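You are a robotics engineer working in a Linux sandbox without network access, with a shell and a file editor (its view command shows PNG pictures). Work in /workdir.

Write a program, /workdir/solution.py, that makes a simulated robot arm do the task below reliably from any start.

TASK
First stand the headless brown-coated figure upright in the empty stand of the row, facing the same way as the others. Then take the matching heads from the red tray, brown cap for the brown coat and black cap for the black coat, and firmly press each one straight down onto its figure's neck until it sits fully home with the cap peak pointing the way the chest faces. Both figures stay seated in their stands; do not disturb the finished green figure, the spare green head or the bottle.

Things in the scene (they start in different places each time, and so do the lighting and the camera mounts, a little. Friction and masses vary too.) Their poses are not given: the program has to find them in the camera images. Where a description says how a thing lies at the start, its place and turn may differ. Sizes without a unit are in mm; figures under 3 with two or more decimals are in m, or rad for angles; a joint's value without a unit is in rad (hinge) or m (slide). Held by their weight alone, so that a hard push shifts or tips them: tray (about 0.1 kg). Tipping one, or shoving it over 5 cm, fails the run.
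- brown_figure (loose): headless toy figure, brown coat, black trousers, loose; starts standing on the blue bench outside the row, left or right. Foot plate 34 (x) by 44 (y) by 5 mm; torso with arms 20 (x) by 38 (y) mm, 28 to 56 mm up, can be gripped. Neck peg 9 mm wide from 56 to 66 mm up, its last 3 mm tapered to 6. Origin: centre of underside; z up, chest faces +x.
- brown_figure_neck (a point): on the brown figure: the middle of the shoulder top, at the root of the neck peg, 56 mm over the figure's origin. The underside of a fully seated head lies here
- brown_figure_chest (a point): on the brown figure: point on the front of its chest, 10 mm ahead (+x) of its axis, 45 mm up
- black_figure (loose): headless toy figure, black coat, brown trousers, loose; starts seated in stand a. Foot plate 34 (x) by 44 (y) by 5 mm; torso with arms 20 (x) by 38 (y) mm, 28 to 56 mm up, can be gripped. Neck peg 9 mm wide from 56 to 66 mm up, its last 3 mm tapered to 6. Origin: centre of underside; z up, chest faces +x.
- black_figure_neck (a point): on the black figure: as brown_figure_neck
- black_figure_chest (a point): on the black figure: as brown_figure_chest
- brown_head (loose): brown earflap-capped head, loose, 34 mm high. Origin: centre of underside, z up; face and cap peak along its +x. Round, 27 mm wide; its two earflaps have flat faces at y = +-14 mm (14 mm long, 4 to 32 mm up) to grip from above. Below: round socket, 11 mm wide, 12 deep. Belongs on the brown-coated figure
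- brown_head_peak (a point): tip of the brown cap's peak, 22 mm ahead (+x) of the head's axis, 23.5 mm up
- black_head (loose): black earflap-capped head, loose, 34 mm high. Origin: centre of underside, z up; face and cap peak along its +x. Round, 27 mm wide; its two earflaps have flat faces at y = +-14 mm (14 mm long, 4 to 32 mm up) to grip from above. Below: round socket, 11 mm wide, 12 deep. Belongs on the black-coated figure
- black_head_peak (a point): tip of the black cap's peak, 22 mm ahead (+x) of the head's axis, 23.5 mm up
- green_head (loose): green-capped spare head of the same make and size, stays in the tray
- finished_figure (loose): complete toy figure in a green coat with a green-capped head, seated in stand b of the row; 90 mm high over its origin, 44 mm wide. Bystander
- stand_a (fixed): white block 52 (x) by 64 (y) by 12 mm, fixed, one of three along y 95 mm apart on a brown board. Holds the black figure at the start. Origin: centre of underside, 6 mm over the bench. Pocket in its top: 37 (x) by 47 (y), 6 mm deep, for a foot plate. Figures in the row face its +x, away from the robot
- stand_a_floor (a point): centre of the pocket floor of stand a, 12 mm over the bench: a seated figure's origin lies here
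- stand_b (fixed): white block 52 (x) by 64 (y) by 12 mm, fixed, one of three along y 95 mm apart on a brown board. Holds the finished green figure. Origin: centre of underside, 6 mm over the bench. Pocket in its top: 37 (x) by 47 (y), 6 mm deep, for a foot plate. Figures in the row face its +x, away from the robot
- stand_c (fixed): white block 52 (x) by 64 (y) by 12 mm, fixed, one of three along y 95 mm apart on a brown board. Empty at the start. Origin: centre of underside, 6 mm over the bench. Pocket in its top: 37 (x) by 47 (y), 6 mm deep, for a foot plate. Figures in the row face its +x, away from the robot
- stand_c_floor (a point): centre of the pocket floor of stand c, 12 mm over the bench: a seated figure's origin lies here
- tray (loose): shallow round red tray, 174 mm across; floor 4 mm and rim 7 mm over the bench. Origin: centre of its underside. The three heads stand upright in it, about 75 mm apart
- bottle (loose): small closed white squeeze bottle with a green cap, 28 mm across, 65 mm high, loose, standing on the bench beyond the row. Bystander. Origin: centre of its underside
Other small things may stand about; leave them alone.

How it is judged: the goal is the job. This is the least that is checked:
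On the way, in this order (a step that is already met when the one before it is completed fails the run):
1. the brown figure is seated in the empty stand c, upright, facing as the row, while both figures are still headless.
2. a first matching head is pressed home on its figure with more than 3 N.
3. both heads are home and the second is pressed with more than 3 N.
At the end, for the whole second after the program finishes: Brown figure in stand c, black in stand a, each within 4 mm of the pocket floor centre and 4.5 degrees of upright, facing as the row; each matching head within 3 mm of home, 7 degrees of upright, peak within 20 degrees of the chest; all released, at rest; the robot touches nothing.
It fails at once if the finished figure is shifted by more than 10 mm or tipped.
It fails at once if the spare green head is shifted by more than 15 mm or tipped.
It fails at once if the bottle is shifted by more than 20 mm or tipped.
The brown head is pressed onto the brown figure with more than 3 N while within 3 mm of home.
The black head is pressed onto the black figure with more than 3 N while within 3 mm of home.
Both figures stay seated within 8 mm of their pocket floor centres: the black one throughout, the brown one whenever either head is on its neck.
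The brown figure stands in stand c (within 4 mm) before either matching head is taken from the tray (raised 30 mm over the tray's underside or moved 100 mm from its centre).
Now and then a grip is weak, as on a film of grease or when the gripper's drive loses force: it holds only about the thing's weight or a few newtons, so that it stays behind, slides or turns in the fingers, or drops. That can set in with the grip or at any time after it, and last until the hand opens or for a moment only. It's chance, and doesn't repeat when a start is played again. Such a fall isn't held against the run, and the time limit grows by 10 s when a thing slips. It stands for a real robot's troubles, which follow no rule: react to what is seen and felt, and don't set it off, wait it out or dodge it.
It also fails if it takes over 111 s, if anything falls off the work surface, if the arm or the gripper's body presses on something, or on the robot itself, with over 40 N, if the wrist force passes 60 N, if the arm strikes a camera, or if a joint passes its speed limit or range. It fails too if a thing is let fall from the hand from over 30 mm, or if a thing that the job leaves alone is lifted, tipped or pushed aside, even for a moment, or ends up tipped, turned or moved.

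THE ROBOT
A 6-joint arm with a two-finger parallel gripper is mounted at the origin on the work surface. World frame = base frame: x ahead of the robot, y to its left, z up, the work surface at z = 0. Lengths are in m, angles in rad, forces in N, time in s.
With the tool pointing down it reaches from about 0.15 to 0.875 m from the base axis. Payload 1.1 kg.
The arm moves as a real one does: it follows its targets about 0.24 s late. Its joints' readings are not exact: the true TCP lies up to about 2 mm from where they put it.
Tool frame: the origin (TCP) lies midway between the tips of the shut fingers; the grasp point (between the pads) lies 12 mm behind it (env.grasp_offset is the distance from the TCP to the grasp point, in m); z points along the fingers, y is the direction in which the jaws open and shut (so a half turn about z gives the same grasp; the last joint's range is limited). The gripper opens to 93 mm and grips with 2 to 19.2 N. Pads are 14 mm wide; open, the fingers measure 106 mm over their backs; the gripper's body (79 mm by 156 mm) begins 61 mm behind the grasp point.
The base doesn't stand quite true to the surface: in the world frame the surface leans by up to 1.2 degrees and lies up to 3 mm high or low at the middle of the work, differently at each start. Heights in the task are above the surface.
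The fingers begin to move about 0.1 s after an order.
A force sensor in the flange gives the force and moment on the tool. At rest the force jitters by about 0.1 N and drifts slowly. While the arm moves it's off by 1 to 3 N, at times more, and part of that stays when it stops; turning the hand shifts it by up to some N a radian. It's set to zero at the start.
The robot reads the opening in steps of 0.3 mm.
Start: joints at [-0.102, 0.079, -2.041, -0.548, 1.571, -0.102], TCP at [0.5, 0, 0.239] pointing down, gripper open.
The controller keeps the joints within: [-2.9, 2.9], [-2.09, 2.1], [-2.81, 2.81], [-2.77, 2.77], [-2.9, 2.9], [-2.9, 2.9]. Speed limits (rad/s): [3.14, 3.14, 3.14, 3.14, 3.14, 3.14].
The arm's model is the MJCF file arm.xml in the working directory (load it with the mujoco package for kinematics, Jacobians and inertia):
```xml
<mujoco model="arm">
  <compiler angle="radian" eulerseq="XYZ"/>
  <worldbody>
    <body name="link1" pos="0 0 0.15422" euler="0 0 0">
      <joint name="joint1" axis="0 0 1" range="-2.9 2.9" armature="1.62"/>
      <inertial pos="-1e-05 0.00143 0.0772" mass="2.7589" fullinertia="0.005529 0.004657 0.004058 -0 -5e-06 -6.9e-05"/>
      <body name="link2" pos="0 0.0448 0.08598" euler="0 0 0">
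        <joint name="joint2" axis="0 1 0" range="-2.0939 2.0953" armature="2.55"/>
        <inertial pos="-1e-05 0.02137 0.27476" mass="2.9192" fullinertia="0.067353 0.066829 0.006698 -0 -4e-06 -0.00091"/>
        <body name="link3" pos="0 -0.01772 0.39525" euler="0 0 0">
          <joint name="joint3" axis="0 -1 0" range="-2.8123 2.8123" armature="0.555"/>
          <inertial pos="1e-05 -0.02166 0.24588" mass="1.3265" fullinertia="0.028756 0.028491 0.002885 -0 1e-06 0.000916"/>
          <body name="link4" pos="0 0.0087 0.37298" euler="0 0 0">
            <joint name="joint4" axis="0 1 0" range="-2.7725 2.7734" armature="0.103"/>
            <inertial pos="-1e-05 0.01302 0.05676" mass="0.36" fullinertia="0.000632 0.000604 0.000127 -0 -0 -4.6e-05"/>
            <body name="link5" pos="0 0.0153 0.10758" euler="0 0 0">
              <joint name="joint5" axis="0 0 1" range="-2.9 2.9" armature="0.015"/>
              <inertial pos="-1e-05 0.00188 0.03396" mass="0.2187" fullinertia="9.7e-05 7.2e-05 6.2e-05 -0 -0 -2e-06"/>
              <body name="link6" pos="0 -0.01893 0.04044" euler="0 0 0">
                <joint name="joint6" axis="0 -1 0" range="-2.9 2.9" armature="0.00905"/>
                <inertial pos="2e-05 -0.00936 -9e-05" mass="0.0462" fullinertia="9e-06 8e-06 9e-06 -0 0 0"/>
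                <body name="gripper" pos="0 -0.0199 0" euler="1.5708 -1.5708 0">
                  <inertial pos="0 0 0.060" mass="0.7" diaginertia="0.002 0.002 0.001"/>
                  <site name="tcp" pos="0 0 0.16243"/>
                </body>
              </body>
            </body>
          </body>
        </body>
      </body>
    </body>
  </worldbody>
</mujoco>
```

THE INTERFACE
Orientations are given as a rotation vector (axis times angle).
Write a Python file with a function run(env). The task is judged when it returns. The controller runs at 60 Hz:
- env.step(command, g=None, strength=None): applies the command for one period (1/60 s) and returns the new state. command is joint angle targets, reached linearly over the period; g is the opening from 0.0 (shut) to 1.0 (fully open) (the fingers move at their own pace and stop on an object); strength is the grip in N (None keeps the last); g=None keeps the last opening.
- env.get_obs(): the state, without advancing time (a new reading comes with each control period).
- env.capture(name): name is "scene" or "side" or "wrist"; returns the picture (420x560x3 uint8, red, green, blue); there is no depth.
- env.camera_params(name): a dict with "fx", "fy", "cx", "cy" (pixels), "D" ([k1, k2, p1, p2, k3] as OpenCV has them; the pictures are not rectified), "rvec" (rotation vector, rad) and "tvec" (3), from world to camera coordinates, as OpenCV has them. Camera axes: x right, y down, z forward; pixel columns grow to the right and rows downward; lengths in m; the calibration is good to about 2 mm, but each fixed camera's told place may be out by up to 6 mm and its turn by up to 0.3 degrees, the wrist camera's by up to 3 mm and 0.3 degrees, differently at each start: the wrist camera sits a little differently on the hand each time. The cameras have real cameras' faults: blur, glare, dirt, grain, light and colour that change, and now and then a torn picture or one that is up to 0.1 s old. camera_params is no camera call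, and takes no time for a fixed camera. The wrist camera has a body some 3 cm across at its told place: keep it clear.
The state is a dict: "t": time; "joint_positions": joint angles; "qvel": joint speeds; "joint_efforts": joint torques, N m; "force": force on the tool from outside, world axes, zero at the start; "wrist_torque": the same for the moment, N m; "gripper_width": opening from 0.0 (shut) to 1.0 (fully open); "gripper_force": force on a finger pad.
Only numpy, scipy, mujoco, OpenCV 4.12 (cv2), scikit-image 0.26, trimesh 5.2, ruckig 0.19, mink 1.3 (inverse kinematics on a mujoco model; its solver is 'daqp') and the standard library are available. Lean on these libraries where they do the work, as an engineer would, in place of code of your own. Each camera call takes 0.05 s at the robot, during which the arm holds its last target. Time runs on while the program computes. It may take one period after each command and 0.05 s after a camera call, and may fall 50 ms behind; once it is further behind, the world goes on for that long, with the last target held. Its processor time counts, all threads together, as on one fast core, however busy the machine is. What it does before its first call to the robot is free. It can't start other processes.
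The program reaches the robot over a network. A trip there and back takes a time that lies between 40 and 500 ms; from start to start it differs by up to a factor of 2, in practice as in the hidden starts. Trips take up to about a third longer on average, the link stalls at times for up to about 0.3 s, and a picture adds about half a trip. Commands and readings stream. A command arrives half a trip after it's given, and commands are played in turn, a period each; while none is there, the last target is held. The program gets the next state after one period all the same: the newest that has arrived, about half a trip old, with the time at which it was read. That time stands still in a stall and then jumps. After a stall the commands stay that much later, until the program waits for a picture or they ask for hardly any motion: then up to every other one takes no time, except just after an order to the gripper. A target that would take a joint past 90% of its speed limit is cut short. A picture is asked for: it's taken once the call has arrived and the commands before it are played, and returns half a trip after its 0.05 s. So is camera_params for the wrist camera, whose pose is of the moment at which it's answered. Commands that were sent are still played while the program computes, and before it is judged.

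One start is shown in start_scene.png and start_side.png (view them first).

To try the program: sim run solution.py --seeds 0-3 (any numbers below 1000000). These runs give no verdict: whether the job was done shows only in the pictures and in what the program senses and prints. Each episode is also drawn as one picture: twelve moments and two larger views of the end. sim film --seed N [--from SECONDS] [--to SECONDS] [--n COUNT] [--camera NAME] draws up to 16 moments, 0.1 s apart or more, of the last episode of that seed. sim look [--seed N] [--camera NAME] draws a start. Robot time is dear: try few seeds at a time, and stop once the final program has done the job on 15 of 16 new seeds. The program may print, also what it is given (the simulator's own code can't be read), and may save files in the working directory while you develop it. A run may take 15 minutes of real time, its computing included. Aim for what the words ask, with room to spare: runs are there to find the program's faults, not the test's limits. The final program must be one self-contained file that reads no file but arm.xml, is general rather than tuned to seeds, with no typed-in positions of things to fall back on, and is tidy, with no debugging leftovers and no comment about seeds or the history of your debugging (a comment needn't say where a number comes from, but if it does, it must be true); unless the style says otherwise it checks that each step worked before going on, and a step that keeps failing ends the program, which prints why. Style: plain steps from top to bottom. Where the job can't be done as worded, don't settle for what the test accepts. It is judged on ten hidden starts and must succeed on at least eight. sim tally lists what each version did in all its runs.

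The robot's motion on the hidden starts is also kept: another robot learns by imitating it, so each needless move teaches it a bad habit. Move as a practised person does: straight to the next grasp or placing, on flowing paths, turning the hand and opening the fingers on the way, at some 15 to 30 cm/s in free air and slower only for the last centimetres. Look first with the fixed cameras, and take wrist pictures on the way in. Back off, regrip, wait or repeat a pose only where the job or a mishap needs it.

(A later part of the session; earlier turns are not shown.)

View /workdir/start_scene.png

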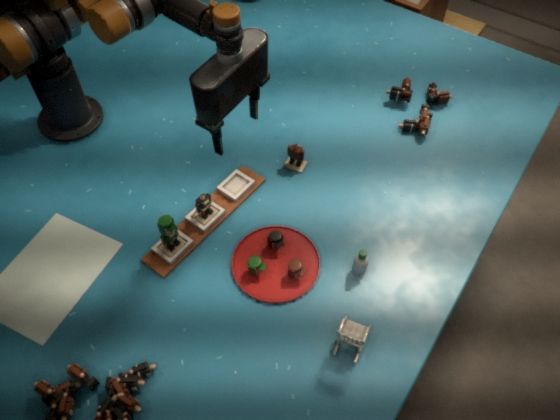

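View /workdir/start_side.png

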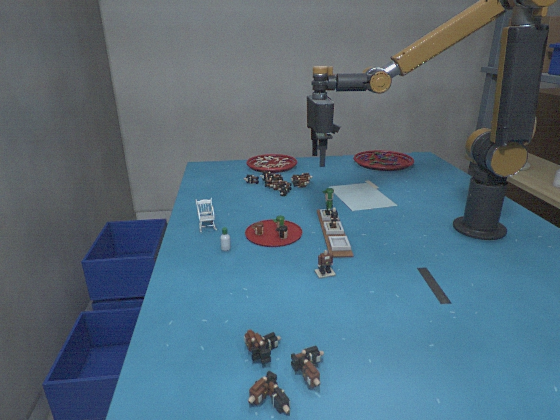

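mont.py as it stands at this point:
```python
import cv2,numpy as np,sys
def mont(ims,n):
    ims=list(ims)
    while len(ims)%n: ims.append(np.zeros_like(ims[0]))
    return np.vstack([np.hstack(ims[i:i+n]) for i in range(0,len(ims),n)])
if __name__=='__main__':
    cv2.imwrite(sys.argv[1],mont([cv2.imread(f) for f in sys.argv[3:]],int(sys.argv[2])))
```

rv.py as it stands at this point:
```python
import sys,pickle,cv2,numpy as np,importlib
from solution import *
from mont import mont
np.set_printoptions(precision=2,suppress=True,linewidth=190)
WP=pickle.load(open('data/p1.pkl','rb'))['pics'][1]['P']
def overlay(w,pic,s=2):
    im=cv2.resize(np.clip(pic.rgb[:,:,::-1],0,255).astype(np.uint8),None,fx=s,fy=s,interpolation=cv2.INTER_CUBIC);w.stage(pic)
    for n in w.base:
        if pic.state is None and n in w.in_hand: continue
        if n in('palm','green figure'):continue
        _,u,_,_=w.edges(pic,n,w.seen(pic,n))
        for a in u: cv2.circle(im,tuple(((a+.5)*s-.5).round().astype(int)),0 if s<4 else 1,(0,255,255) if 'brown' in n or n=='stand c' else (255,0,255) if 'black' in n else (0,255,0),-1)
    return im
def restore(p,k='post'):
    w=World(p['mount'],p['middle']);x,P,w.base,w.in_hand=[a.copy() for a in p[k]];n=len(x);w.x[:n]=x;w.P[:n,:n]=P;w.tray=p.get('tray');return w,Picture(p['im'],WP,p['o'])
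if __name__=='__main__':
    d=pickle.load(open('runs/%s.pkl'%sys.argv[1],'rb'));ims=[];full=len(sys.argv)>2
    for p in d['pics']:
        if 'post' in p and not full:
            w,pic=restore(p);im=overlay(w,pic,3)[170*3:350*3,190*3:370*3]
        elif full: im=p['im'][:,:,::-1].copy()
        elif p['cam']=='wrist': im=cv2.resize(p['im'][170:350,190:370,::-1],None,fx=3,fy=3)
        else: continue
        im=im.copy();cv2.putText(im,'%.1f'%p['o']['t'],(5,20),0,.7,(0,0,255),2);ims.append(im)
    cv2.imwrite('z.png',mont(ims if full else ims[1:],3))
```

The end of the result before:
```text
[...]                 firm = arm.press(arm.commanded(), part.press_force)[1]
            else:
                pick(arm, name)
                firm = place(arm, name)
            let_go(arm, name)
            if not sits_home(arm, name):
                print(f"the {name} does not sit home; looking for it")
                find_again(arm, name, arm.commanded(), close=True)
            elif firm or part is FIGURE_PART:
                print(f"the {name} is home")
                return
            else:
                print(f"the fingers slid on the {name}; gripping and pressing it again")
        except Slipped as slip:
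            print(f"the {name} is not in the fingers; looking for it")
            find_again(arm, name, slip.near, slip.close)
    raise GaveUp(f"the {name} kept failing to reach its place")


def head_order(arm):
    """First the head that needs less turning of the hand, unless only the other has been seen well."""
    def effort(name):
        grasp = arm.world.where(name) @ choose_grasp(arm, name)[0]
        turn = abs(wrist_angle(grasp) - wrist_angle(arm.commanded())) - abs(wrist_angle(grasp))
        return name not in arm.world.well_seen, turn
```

```bash
cd /workdir; sim run solution.py --seeds 100-107 | tee f1.txt | cut -c1-150
cat > ends.py <<'E'
import sys,re,cv2,numpy as np
from mont import mont
ims=[]
for s,f in re.findall(r'seed (\d+) drawn, picture: (\S+)',open(sys.argv[1]).read()):
    im=cv2.imread(f)[675:];a=im[60:360,:600];b=cv2.resize(im[150:350,750:1050],(450,300),interpolation=cv2.INTER_CUBIC);im=np.hstack([a,b]);cv2.putText(im,s,(5,25),0,.8,(0,255,255),2);ims.append(im)
cv2.imwrite('z.png',mont(ims,2))
E
python ends.py f1.txt
```

View /workdir/z.png

```text
seed 100: ran (32.87 s, 1.02 s of it while the program computed)
  peaks (forces smoothed over 0.04 s; joint_speed as a share of its limit): {'wrist_N': 8.78, 'joint_speed': 0.5}
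  printed:
    the brown figure is home
    the brown head is home
    the black head is home
seed 101: ran (32.63 s, 1.12 s of it while the program computed)
  peaks (forces smoothed over 0.04 s; joint_speed as a share of its limit): {'wrist_N': 10.86, 'joint_speed': 0.45}
  printed:
    the brown figure is home
    the black head is home
    the brown head is home
seed 102: ran (42.5 s, 1.82 s of it while the program computed)
  peaks (forces smoothed over 0.04 s; joint_speed as a share of its limit): {'wrist_N': 16.14, 'joint_speed': 0.68}
  printed:
    the brown figure is home
    the black head is not in the fingers; looking for it
    the black head is home
    the brown head is home
seed 103: ran (38.02 s, 2.58 s of it while the program computed)
  peaks (forces smoothed over 0.04 s; joint_speed as a share of its limit): {'wrist_N': 15.88, 'joint_speed': 0.56}
  printed:
    the brown figure does not sit home; looking for it
    the brown figure is home
    the black head is home
    the brown head is home
seed 104: ran (36.43 s, 1.29 s of it while the program computed)
  peaks (forces smoothed over 0.04 s; joint_speed as a share of its limit): {'wrist_N': 8.07, 'joint_speed': 0.73}
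  printed:
    the brown figure is home
    the brown head is home
    the black head is home
seed 105: ran (39.48 s, 1.47 s of it while the program computed)
  peaks (forces smoothed over 0.04 s; joint_speed as a share of its limit): {'wrist_N': 7.9, 'joint_speed': 0.7}
  printed:
    the brown figure is home
    the brown head is home
    the black head is not in the fingers; looking for it
    the black head is home
seed 106: ran (36.51 s, 1.12 s of it while the program computed)
  peaks (forces smoothed over 0.04 s; joint_speed as a share of its limit): {'wrist_N': 11.28, 'joint_speed': 0.7}
  printed:
    the brown figure is home
    the black head is home
    the brown head is home
seed 107: ran (35.32 s, 1.3 s of it while the program computed)
  peaks (forces smoothed over 0.04 s; joint_speed as a share of its limit): {'wrist_N': 9.68, 'joint_speed': 0.7}
  printed:
    the brown figure is home
    the brown head is home
    the black head is home
seed 100 drawn, picture: /workdir/pics/film_56_100.png
seed 101 drawn, picture: /workdir/pics/film_56_101.png
seed 102 drawn, picture: /workdir/pics/film_56_102.png
seed 103 drawn, picture: /workdir/pics/film_56_103.png
seed 104 drawn, picture: /workdir/pics/film_56_104.png
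seed 105 drawn, picture: /workdir/pics/film_56_105.png
seed 106 drawn, picture: /workdir/pics/film_56_106.png
seed 107 drawn, picture: /workdir/pics/film_56_107.png
8 run
```

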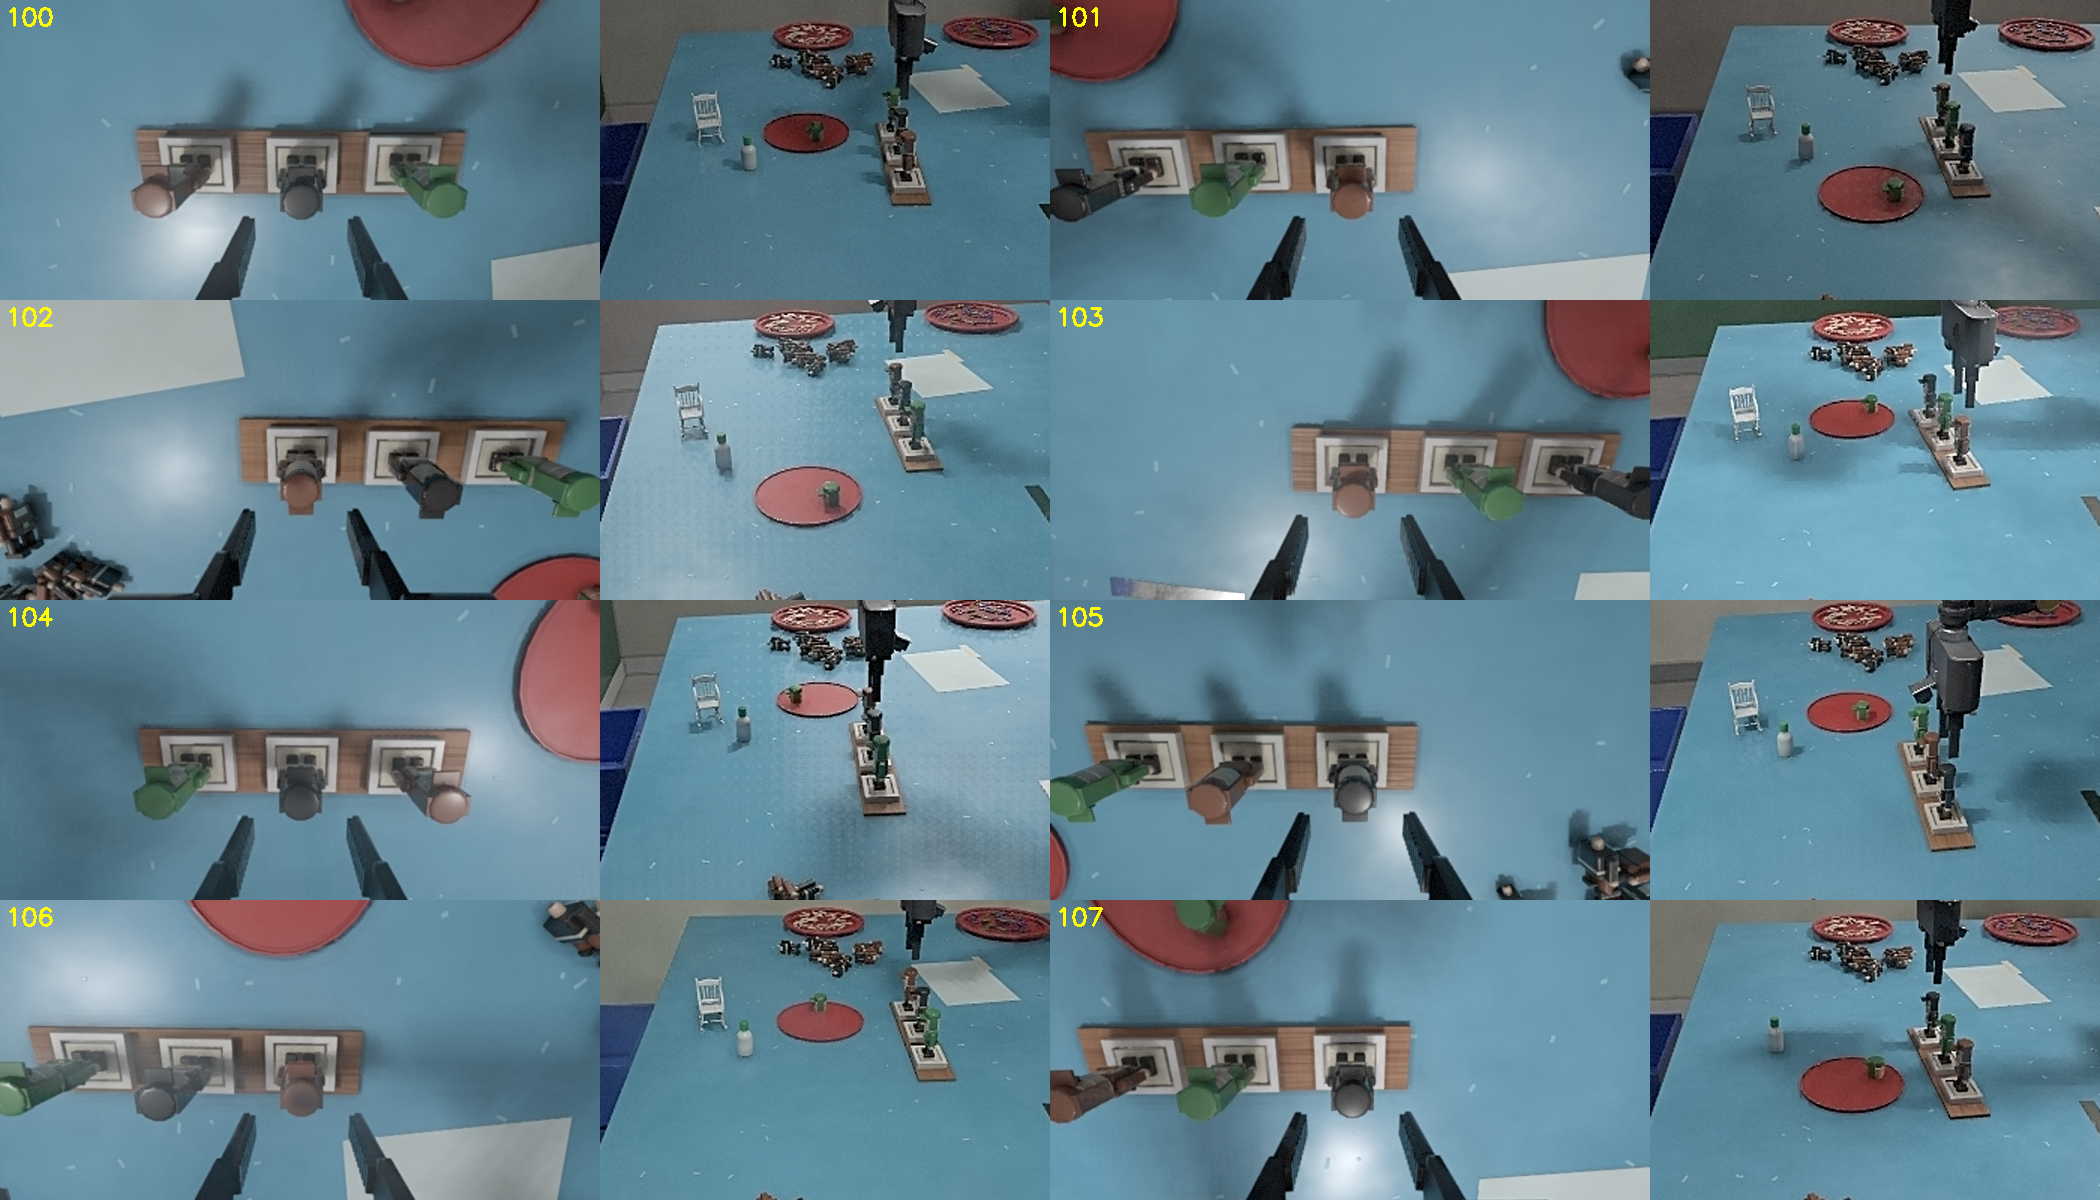

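```bash
cd /workdir; sim film --seed 103 --from 4 --to 16 --n 16 --camera wrist
```

```text
picture: /workdir/pics/part_2_103.png
```

View /workdir/pics/part_2_103.png

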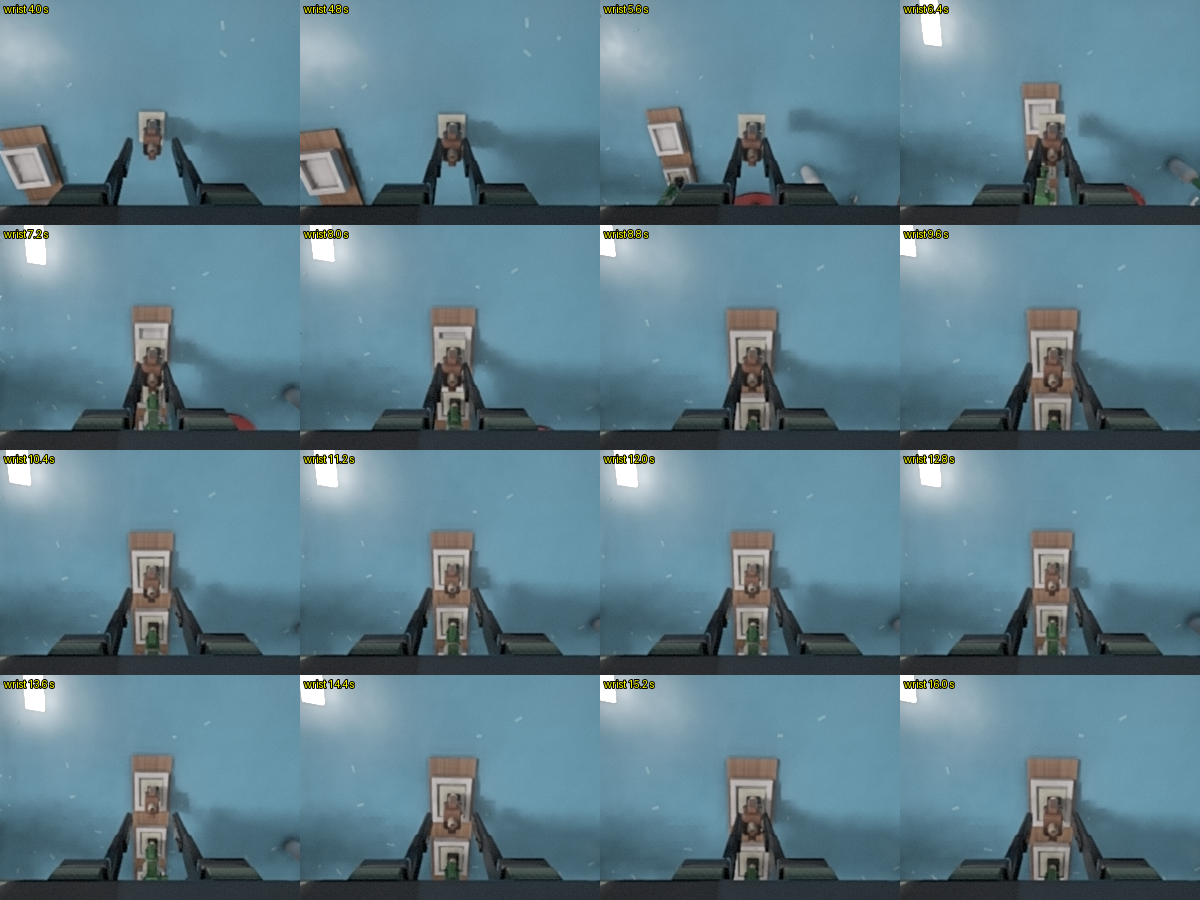

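```bash
cd /workdir; cat solution.py devtail.py > dev.py; sim run dev.py --seeds 103 | tee o.txt | cut -c1-140; python rv.py $(grep -o 'runs/[0-9]*' o.txt | cut -c6-); python -c "
import cv2;a=cv2.imread('z.png');cv2.imwrite('z.png',a[:1080])"
```

View /workdir/z.png

```text
seed 103: ran (40.43 s, 1.8 s of it while the program computed)
  peaks (forces smoothed over 0.04 s; joint_speed as a share of its limit): {'wrist_N': 8.68, 'joint_speed': 0.55}
  printed:
      1.2   facing 0.85
      3.3   see brown figure d [ 1.47  0.18 -0.01] 0.2deg sc 0.60 n 4 bench -2.9
      3.3   facing 2.58
      4.7   grip w 19.9 F 15.0 q6 -1.41
      7.0   see brown figure d [-0.01  0.14 -0.74] 0.5deg sc 0.54 n 5 bench -3.1
      8.9   press corr [-1.25 -0.15] met 1.34 firm True end 1.30 Fmax [2.13 0.99 7.58] T 1.9
      9.7   see brown figure d [-0.1  -0.1   0.01] 0.5deg sc 0.49 n 4 bench -2.9
    the brown figure is home
     12.4   see black head d [ 0.67  0.05 -0.  ] 0.2deg sc 0.63 n 3 bench -2.8
     14.0   grip w 27.8 F 15.0 q6 -0.35
    the black head is not in the fingers; looking for it
     15.0   find black head [ 654.15 -179.37   19.  ] True
     17.0   rest [ 648. -180.  632. -120.] 0.66 [ 654.57 -179.92    4.  ] [0. 0. 1.]
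     17.0   see black head d [-0.17  0.2  -0.01] 0.3deg sc 0.63 n 3 bench -2.8
     17.0   found [ 654.4  -179.72    3.99] up [0. 0. 1.]
     17.7   see black head d [-0.1  -0.03  0.  ] 0.1deg sc 0.65 n 3 bench -2.8
     19.4   grip w 27.8 F 15.0 q6 -0.35
     21.7   see black head d [ 0.13 -0.03  0.12] 0.1deg sc 0.52 n 9 bench -2.8
     24.1   press corr [-0.54  0.17] met -0.18 firm True end -0.20 Fmax [1.89 0.97 8.38] T 2.5
     24.9   see black head d [ 0.79 -0.18  0.  ] 0.2deg sc 0.59 n 9 bench -2.9
    the black head is home
     26.9   see brown head d [-0.26  0.02  0.01] 0.1deg sc 0.58 n 6 bench -2.9
     28.5   grip w 27.8 F 15.0 q6 0.07
     31.0   see brown head d [ 0.14 -0.06  0.14] 0.4deg sc 0.64 n 8 bench -2.6
     34.3   press corr [-0.08 -0.36] met -5.05 firm False end -5.05 Fmax [0.9  0.94 1.44] T 3.2
     35.1   see brown head d [0.1  0.23 0.  ] 0.1deg sc 0.64 n 7 bench -2.7
    the fingers slid on the brown head; gripping and pressing it again
     36.1   grip w 27.8 F 15.0 q6 -0.03
     37.1   press corr [0. 0.] met -0.11 firm True end -0.13 Fmax [1.84 0.39 7.8 ] T 1.1
     37.9   see brown head d [ 0.89  0.27 -0.01] 0.0deg sc 0.68 n 7 bench -2.7
    the brown head is home
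     39.0 end runs/222952126.pkl
seed 103 drawn, picture: /workdir/pics/film_57_103.png
1 run
```

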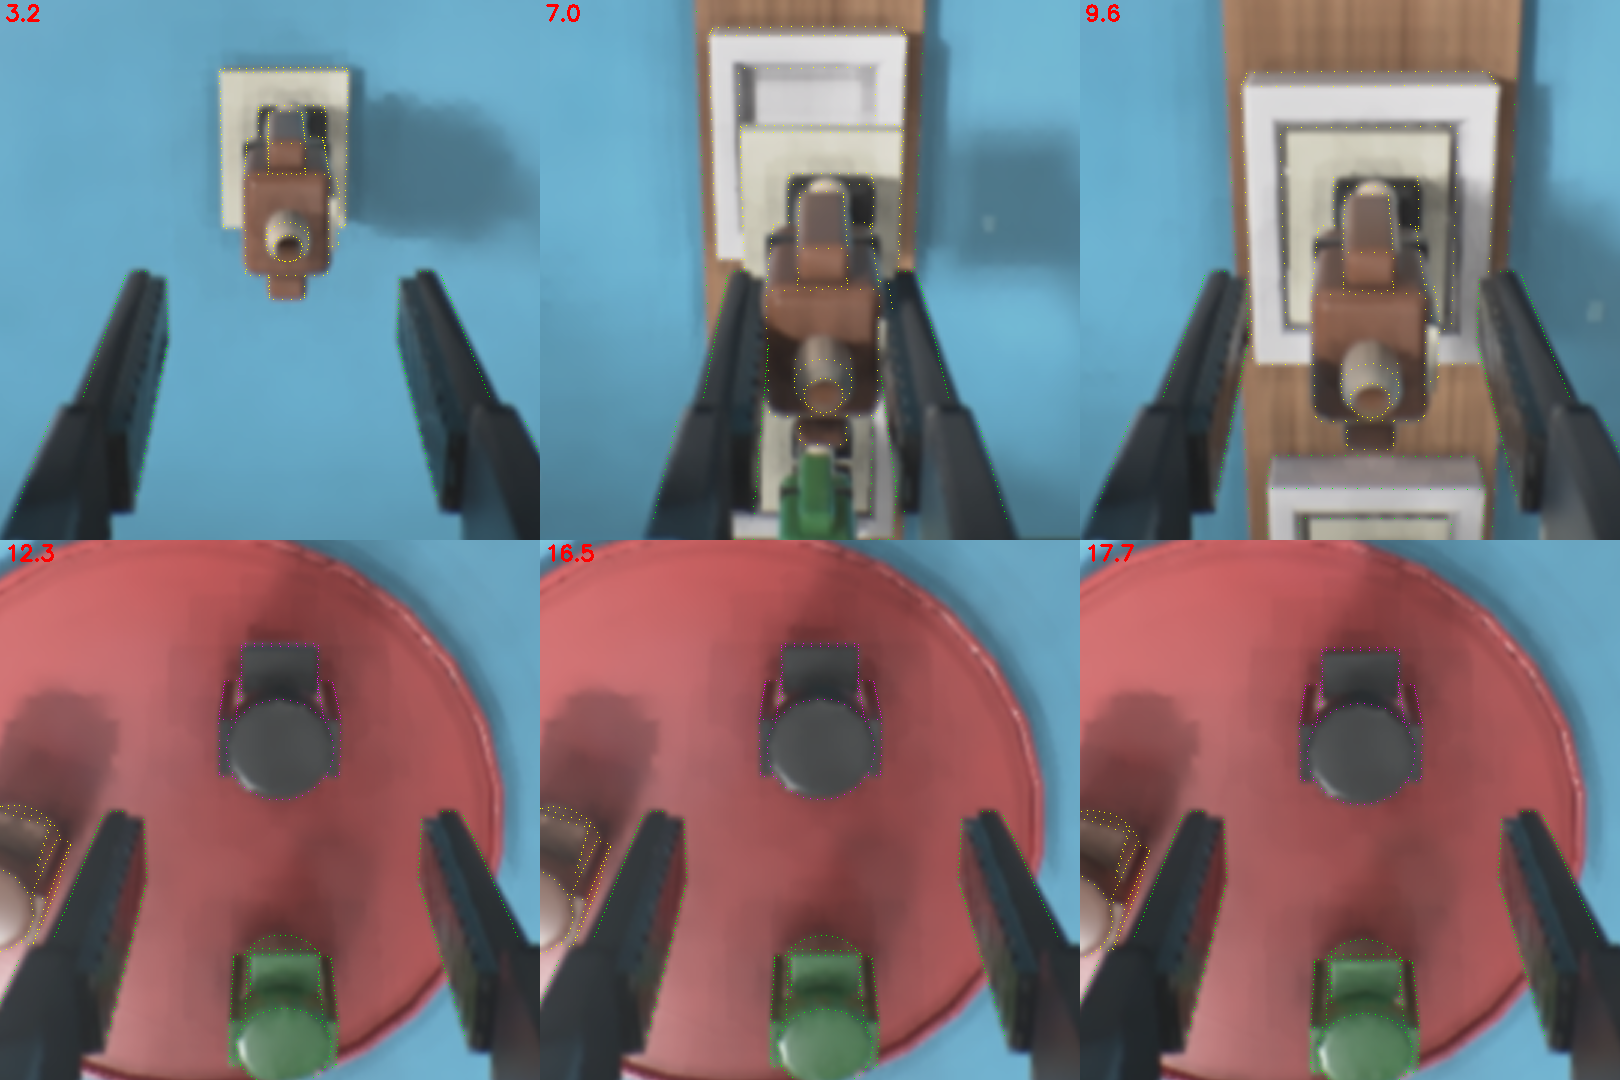

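```bash
cd /workdir; sim run solution.py --seeds 108-115 | tee f2.txt | grep -v drawn | cut -c1-150; python ends.py f2.txt
```

View /workdir/z.png

```text
seed 108: ran (32.42 s, 1.21 s of it while the program computed)
  peaks (forces smoothed over 0.04 s; joint_speed as a share of its limit): {'wrist_N': 10.15, 'joint_speed': 0.62}
  printed:
    the brown figure is home
    the black head is home
    the brown head is home
seed 109: ran (7.12 s, 2.27 s of it while the program computed)
  peaks (forces smoothed over 0.04 s; joint_speed as a share of its limit): {'wrist_N': 0.02, 'joint_speed': 0.0}
  printed:
    gave up: the row and the fingers could not be made out in the first pictures
seed 110: ran (35.12 s, 1.13 s of it while the program computed)
  peaks (forces smoothed over 0.04 s; joint_speed as a share of its limit): {'wrist_N': 10.32, 'joint_speed': 0.5}
  printed:
    the brown figure is home
    the brown head is home
    the black head is home
seed 111: ran (32.28 s, 0.98 s of it while the program computed)
  peaks (forces smoothed over 0.04 s; joint_speed as a share of its limit): {'wrist_N': 10.39, 'joint_speed': 0.67}
  printed:
    the brown figure is home
    the brown head is home
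    the black head is home
seed 112: ran (36.13 s, 0.75 s of it while the program computed)
  peaks (forces smoothed over 0.04 s; joint_speed as a share of its limit): {'wrist_N': 10.59, 'joint_speed': 0.69}
  printed:
    the brown figure is home
    the brown head is home
    the black head is home
seed 113: ran (37.83 s, 1.47 s of it while the program computed)
  peaks (forces smoothed over 0.04 s; joint_speed as a share of its limit): {'wrist_N': 9.18, 'joint_speed': 0.71}
  printed:
    the brown figure is home
    the black head is not in the fingers; looking for it
    the black head is home
    the brown head is home
seed 114: ran (33.47 s, 1.23 s of it while the program computed)
  peaks (forces smoothed over 0.04 s; joint_speed as a share of its limit): {'wrist_N': 9.93, 'joint_speed': 0.7}
  printed:
    the brown figure is home
    the brown head is home
    the black head is home
seed 115: ran (39.03 s, 2.31 s of it while the program computed)
  peaks (forces smoothed over 0.04 s; joint_speed as a share of its limit): {'wrist_N': 9.5, 'joint_speed': 0.64}
  printed:
    the brown figure is not in the fingers; looking for it
    the brown figure is home
    the black head is home
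    the brown head is home
8 run
```

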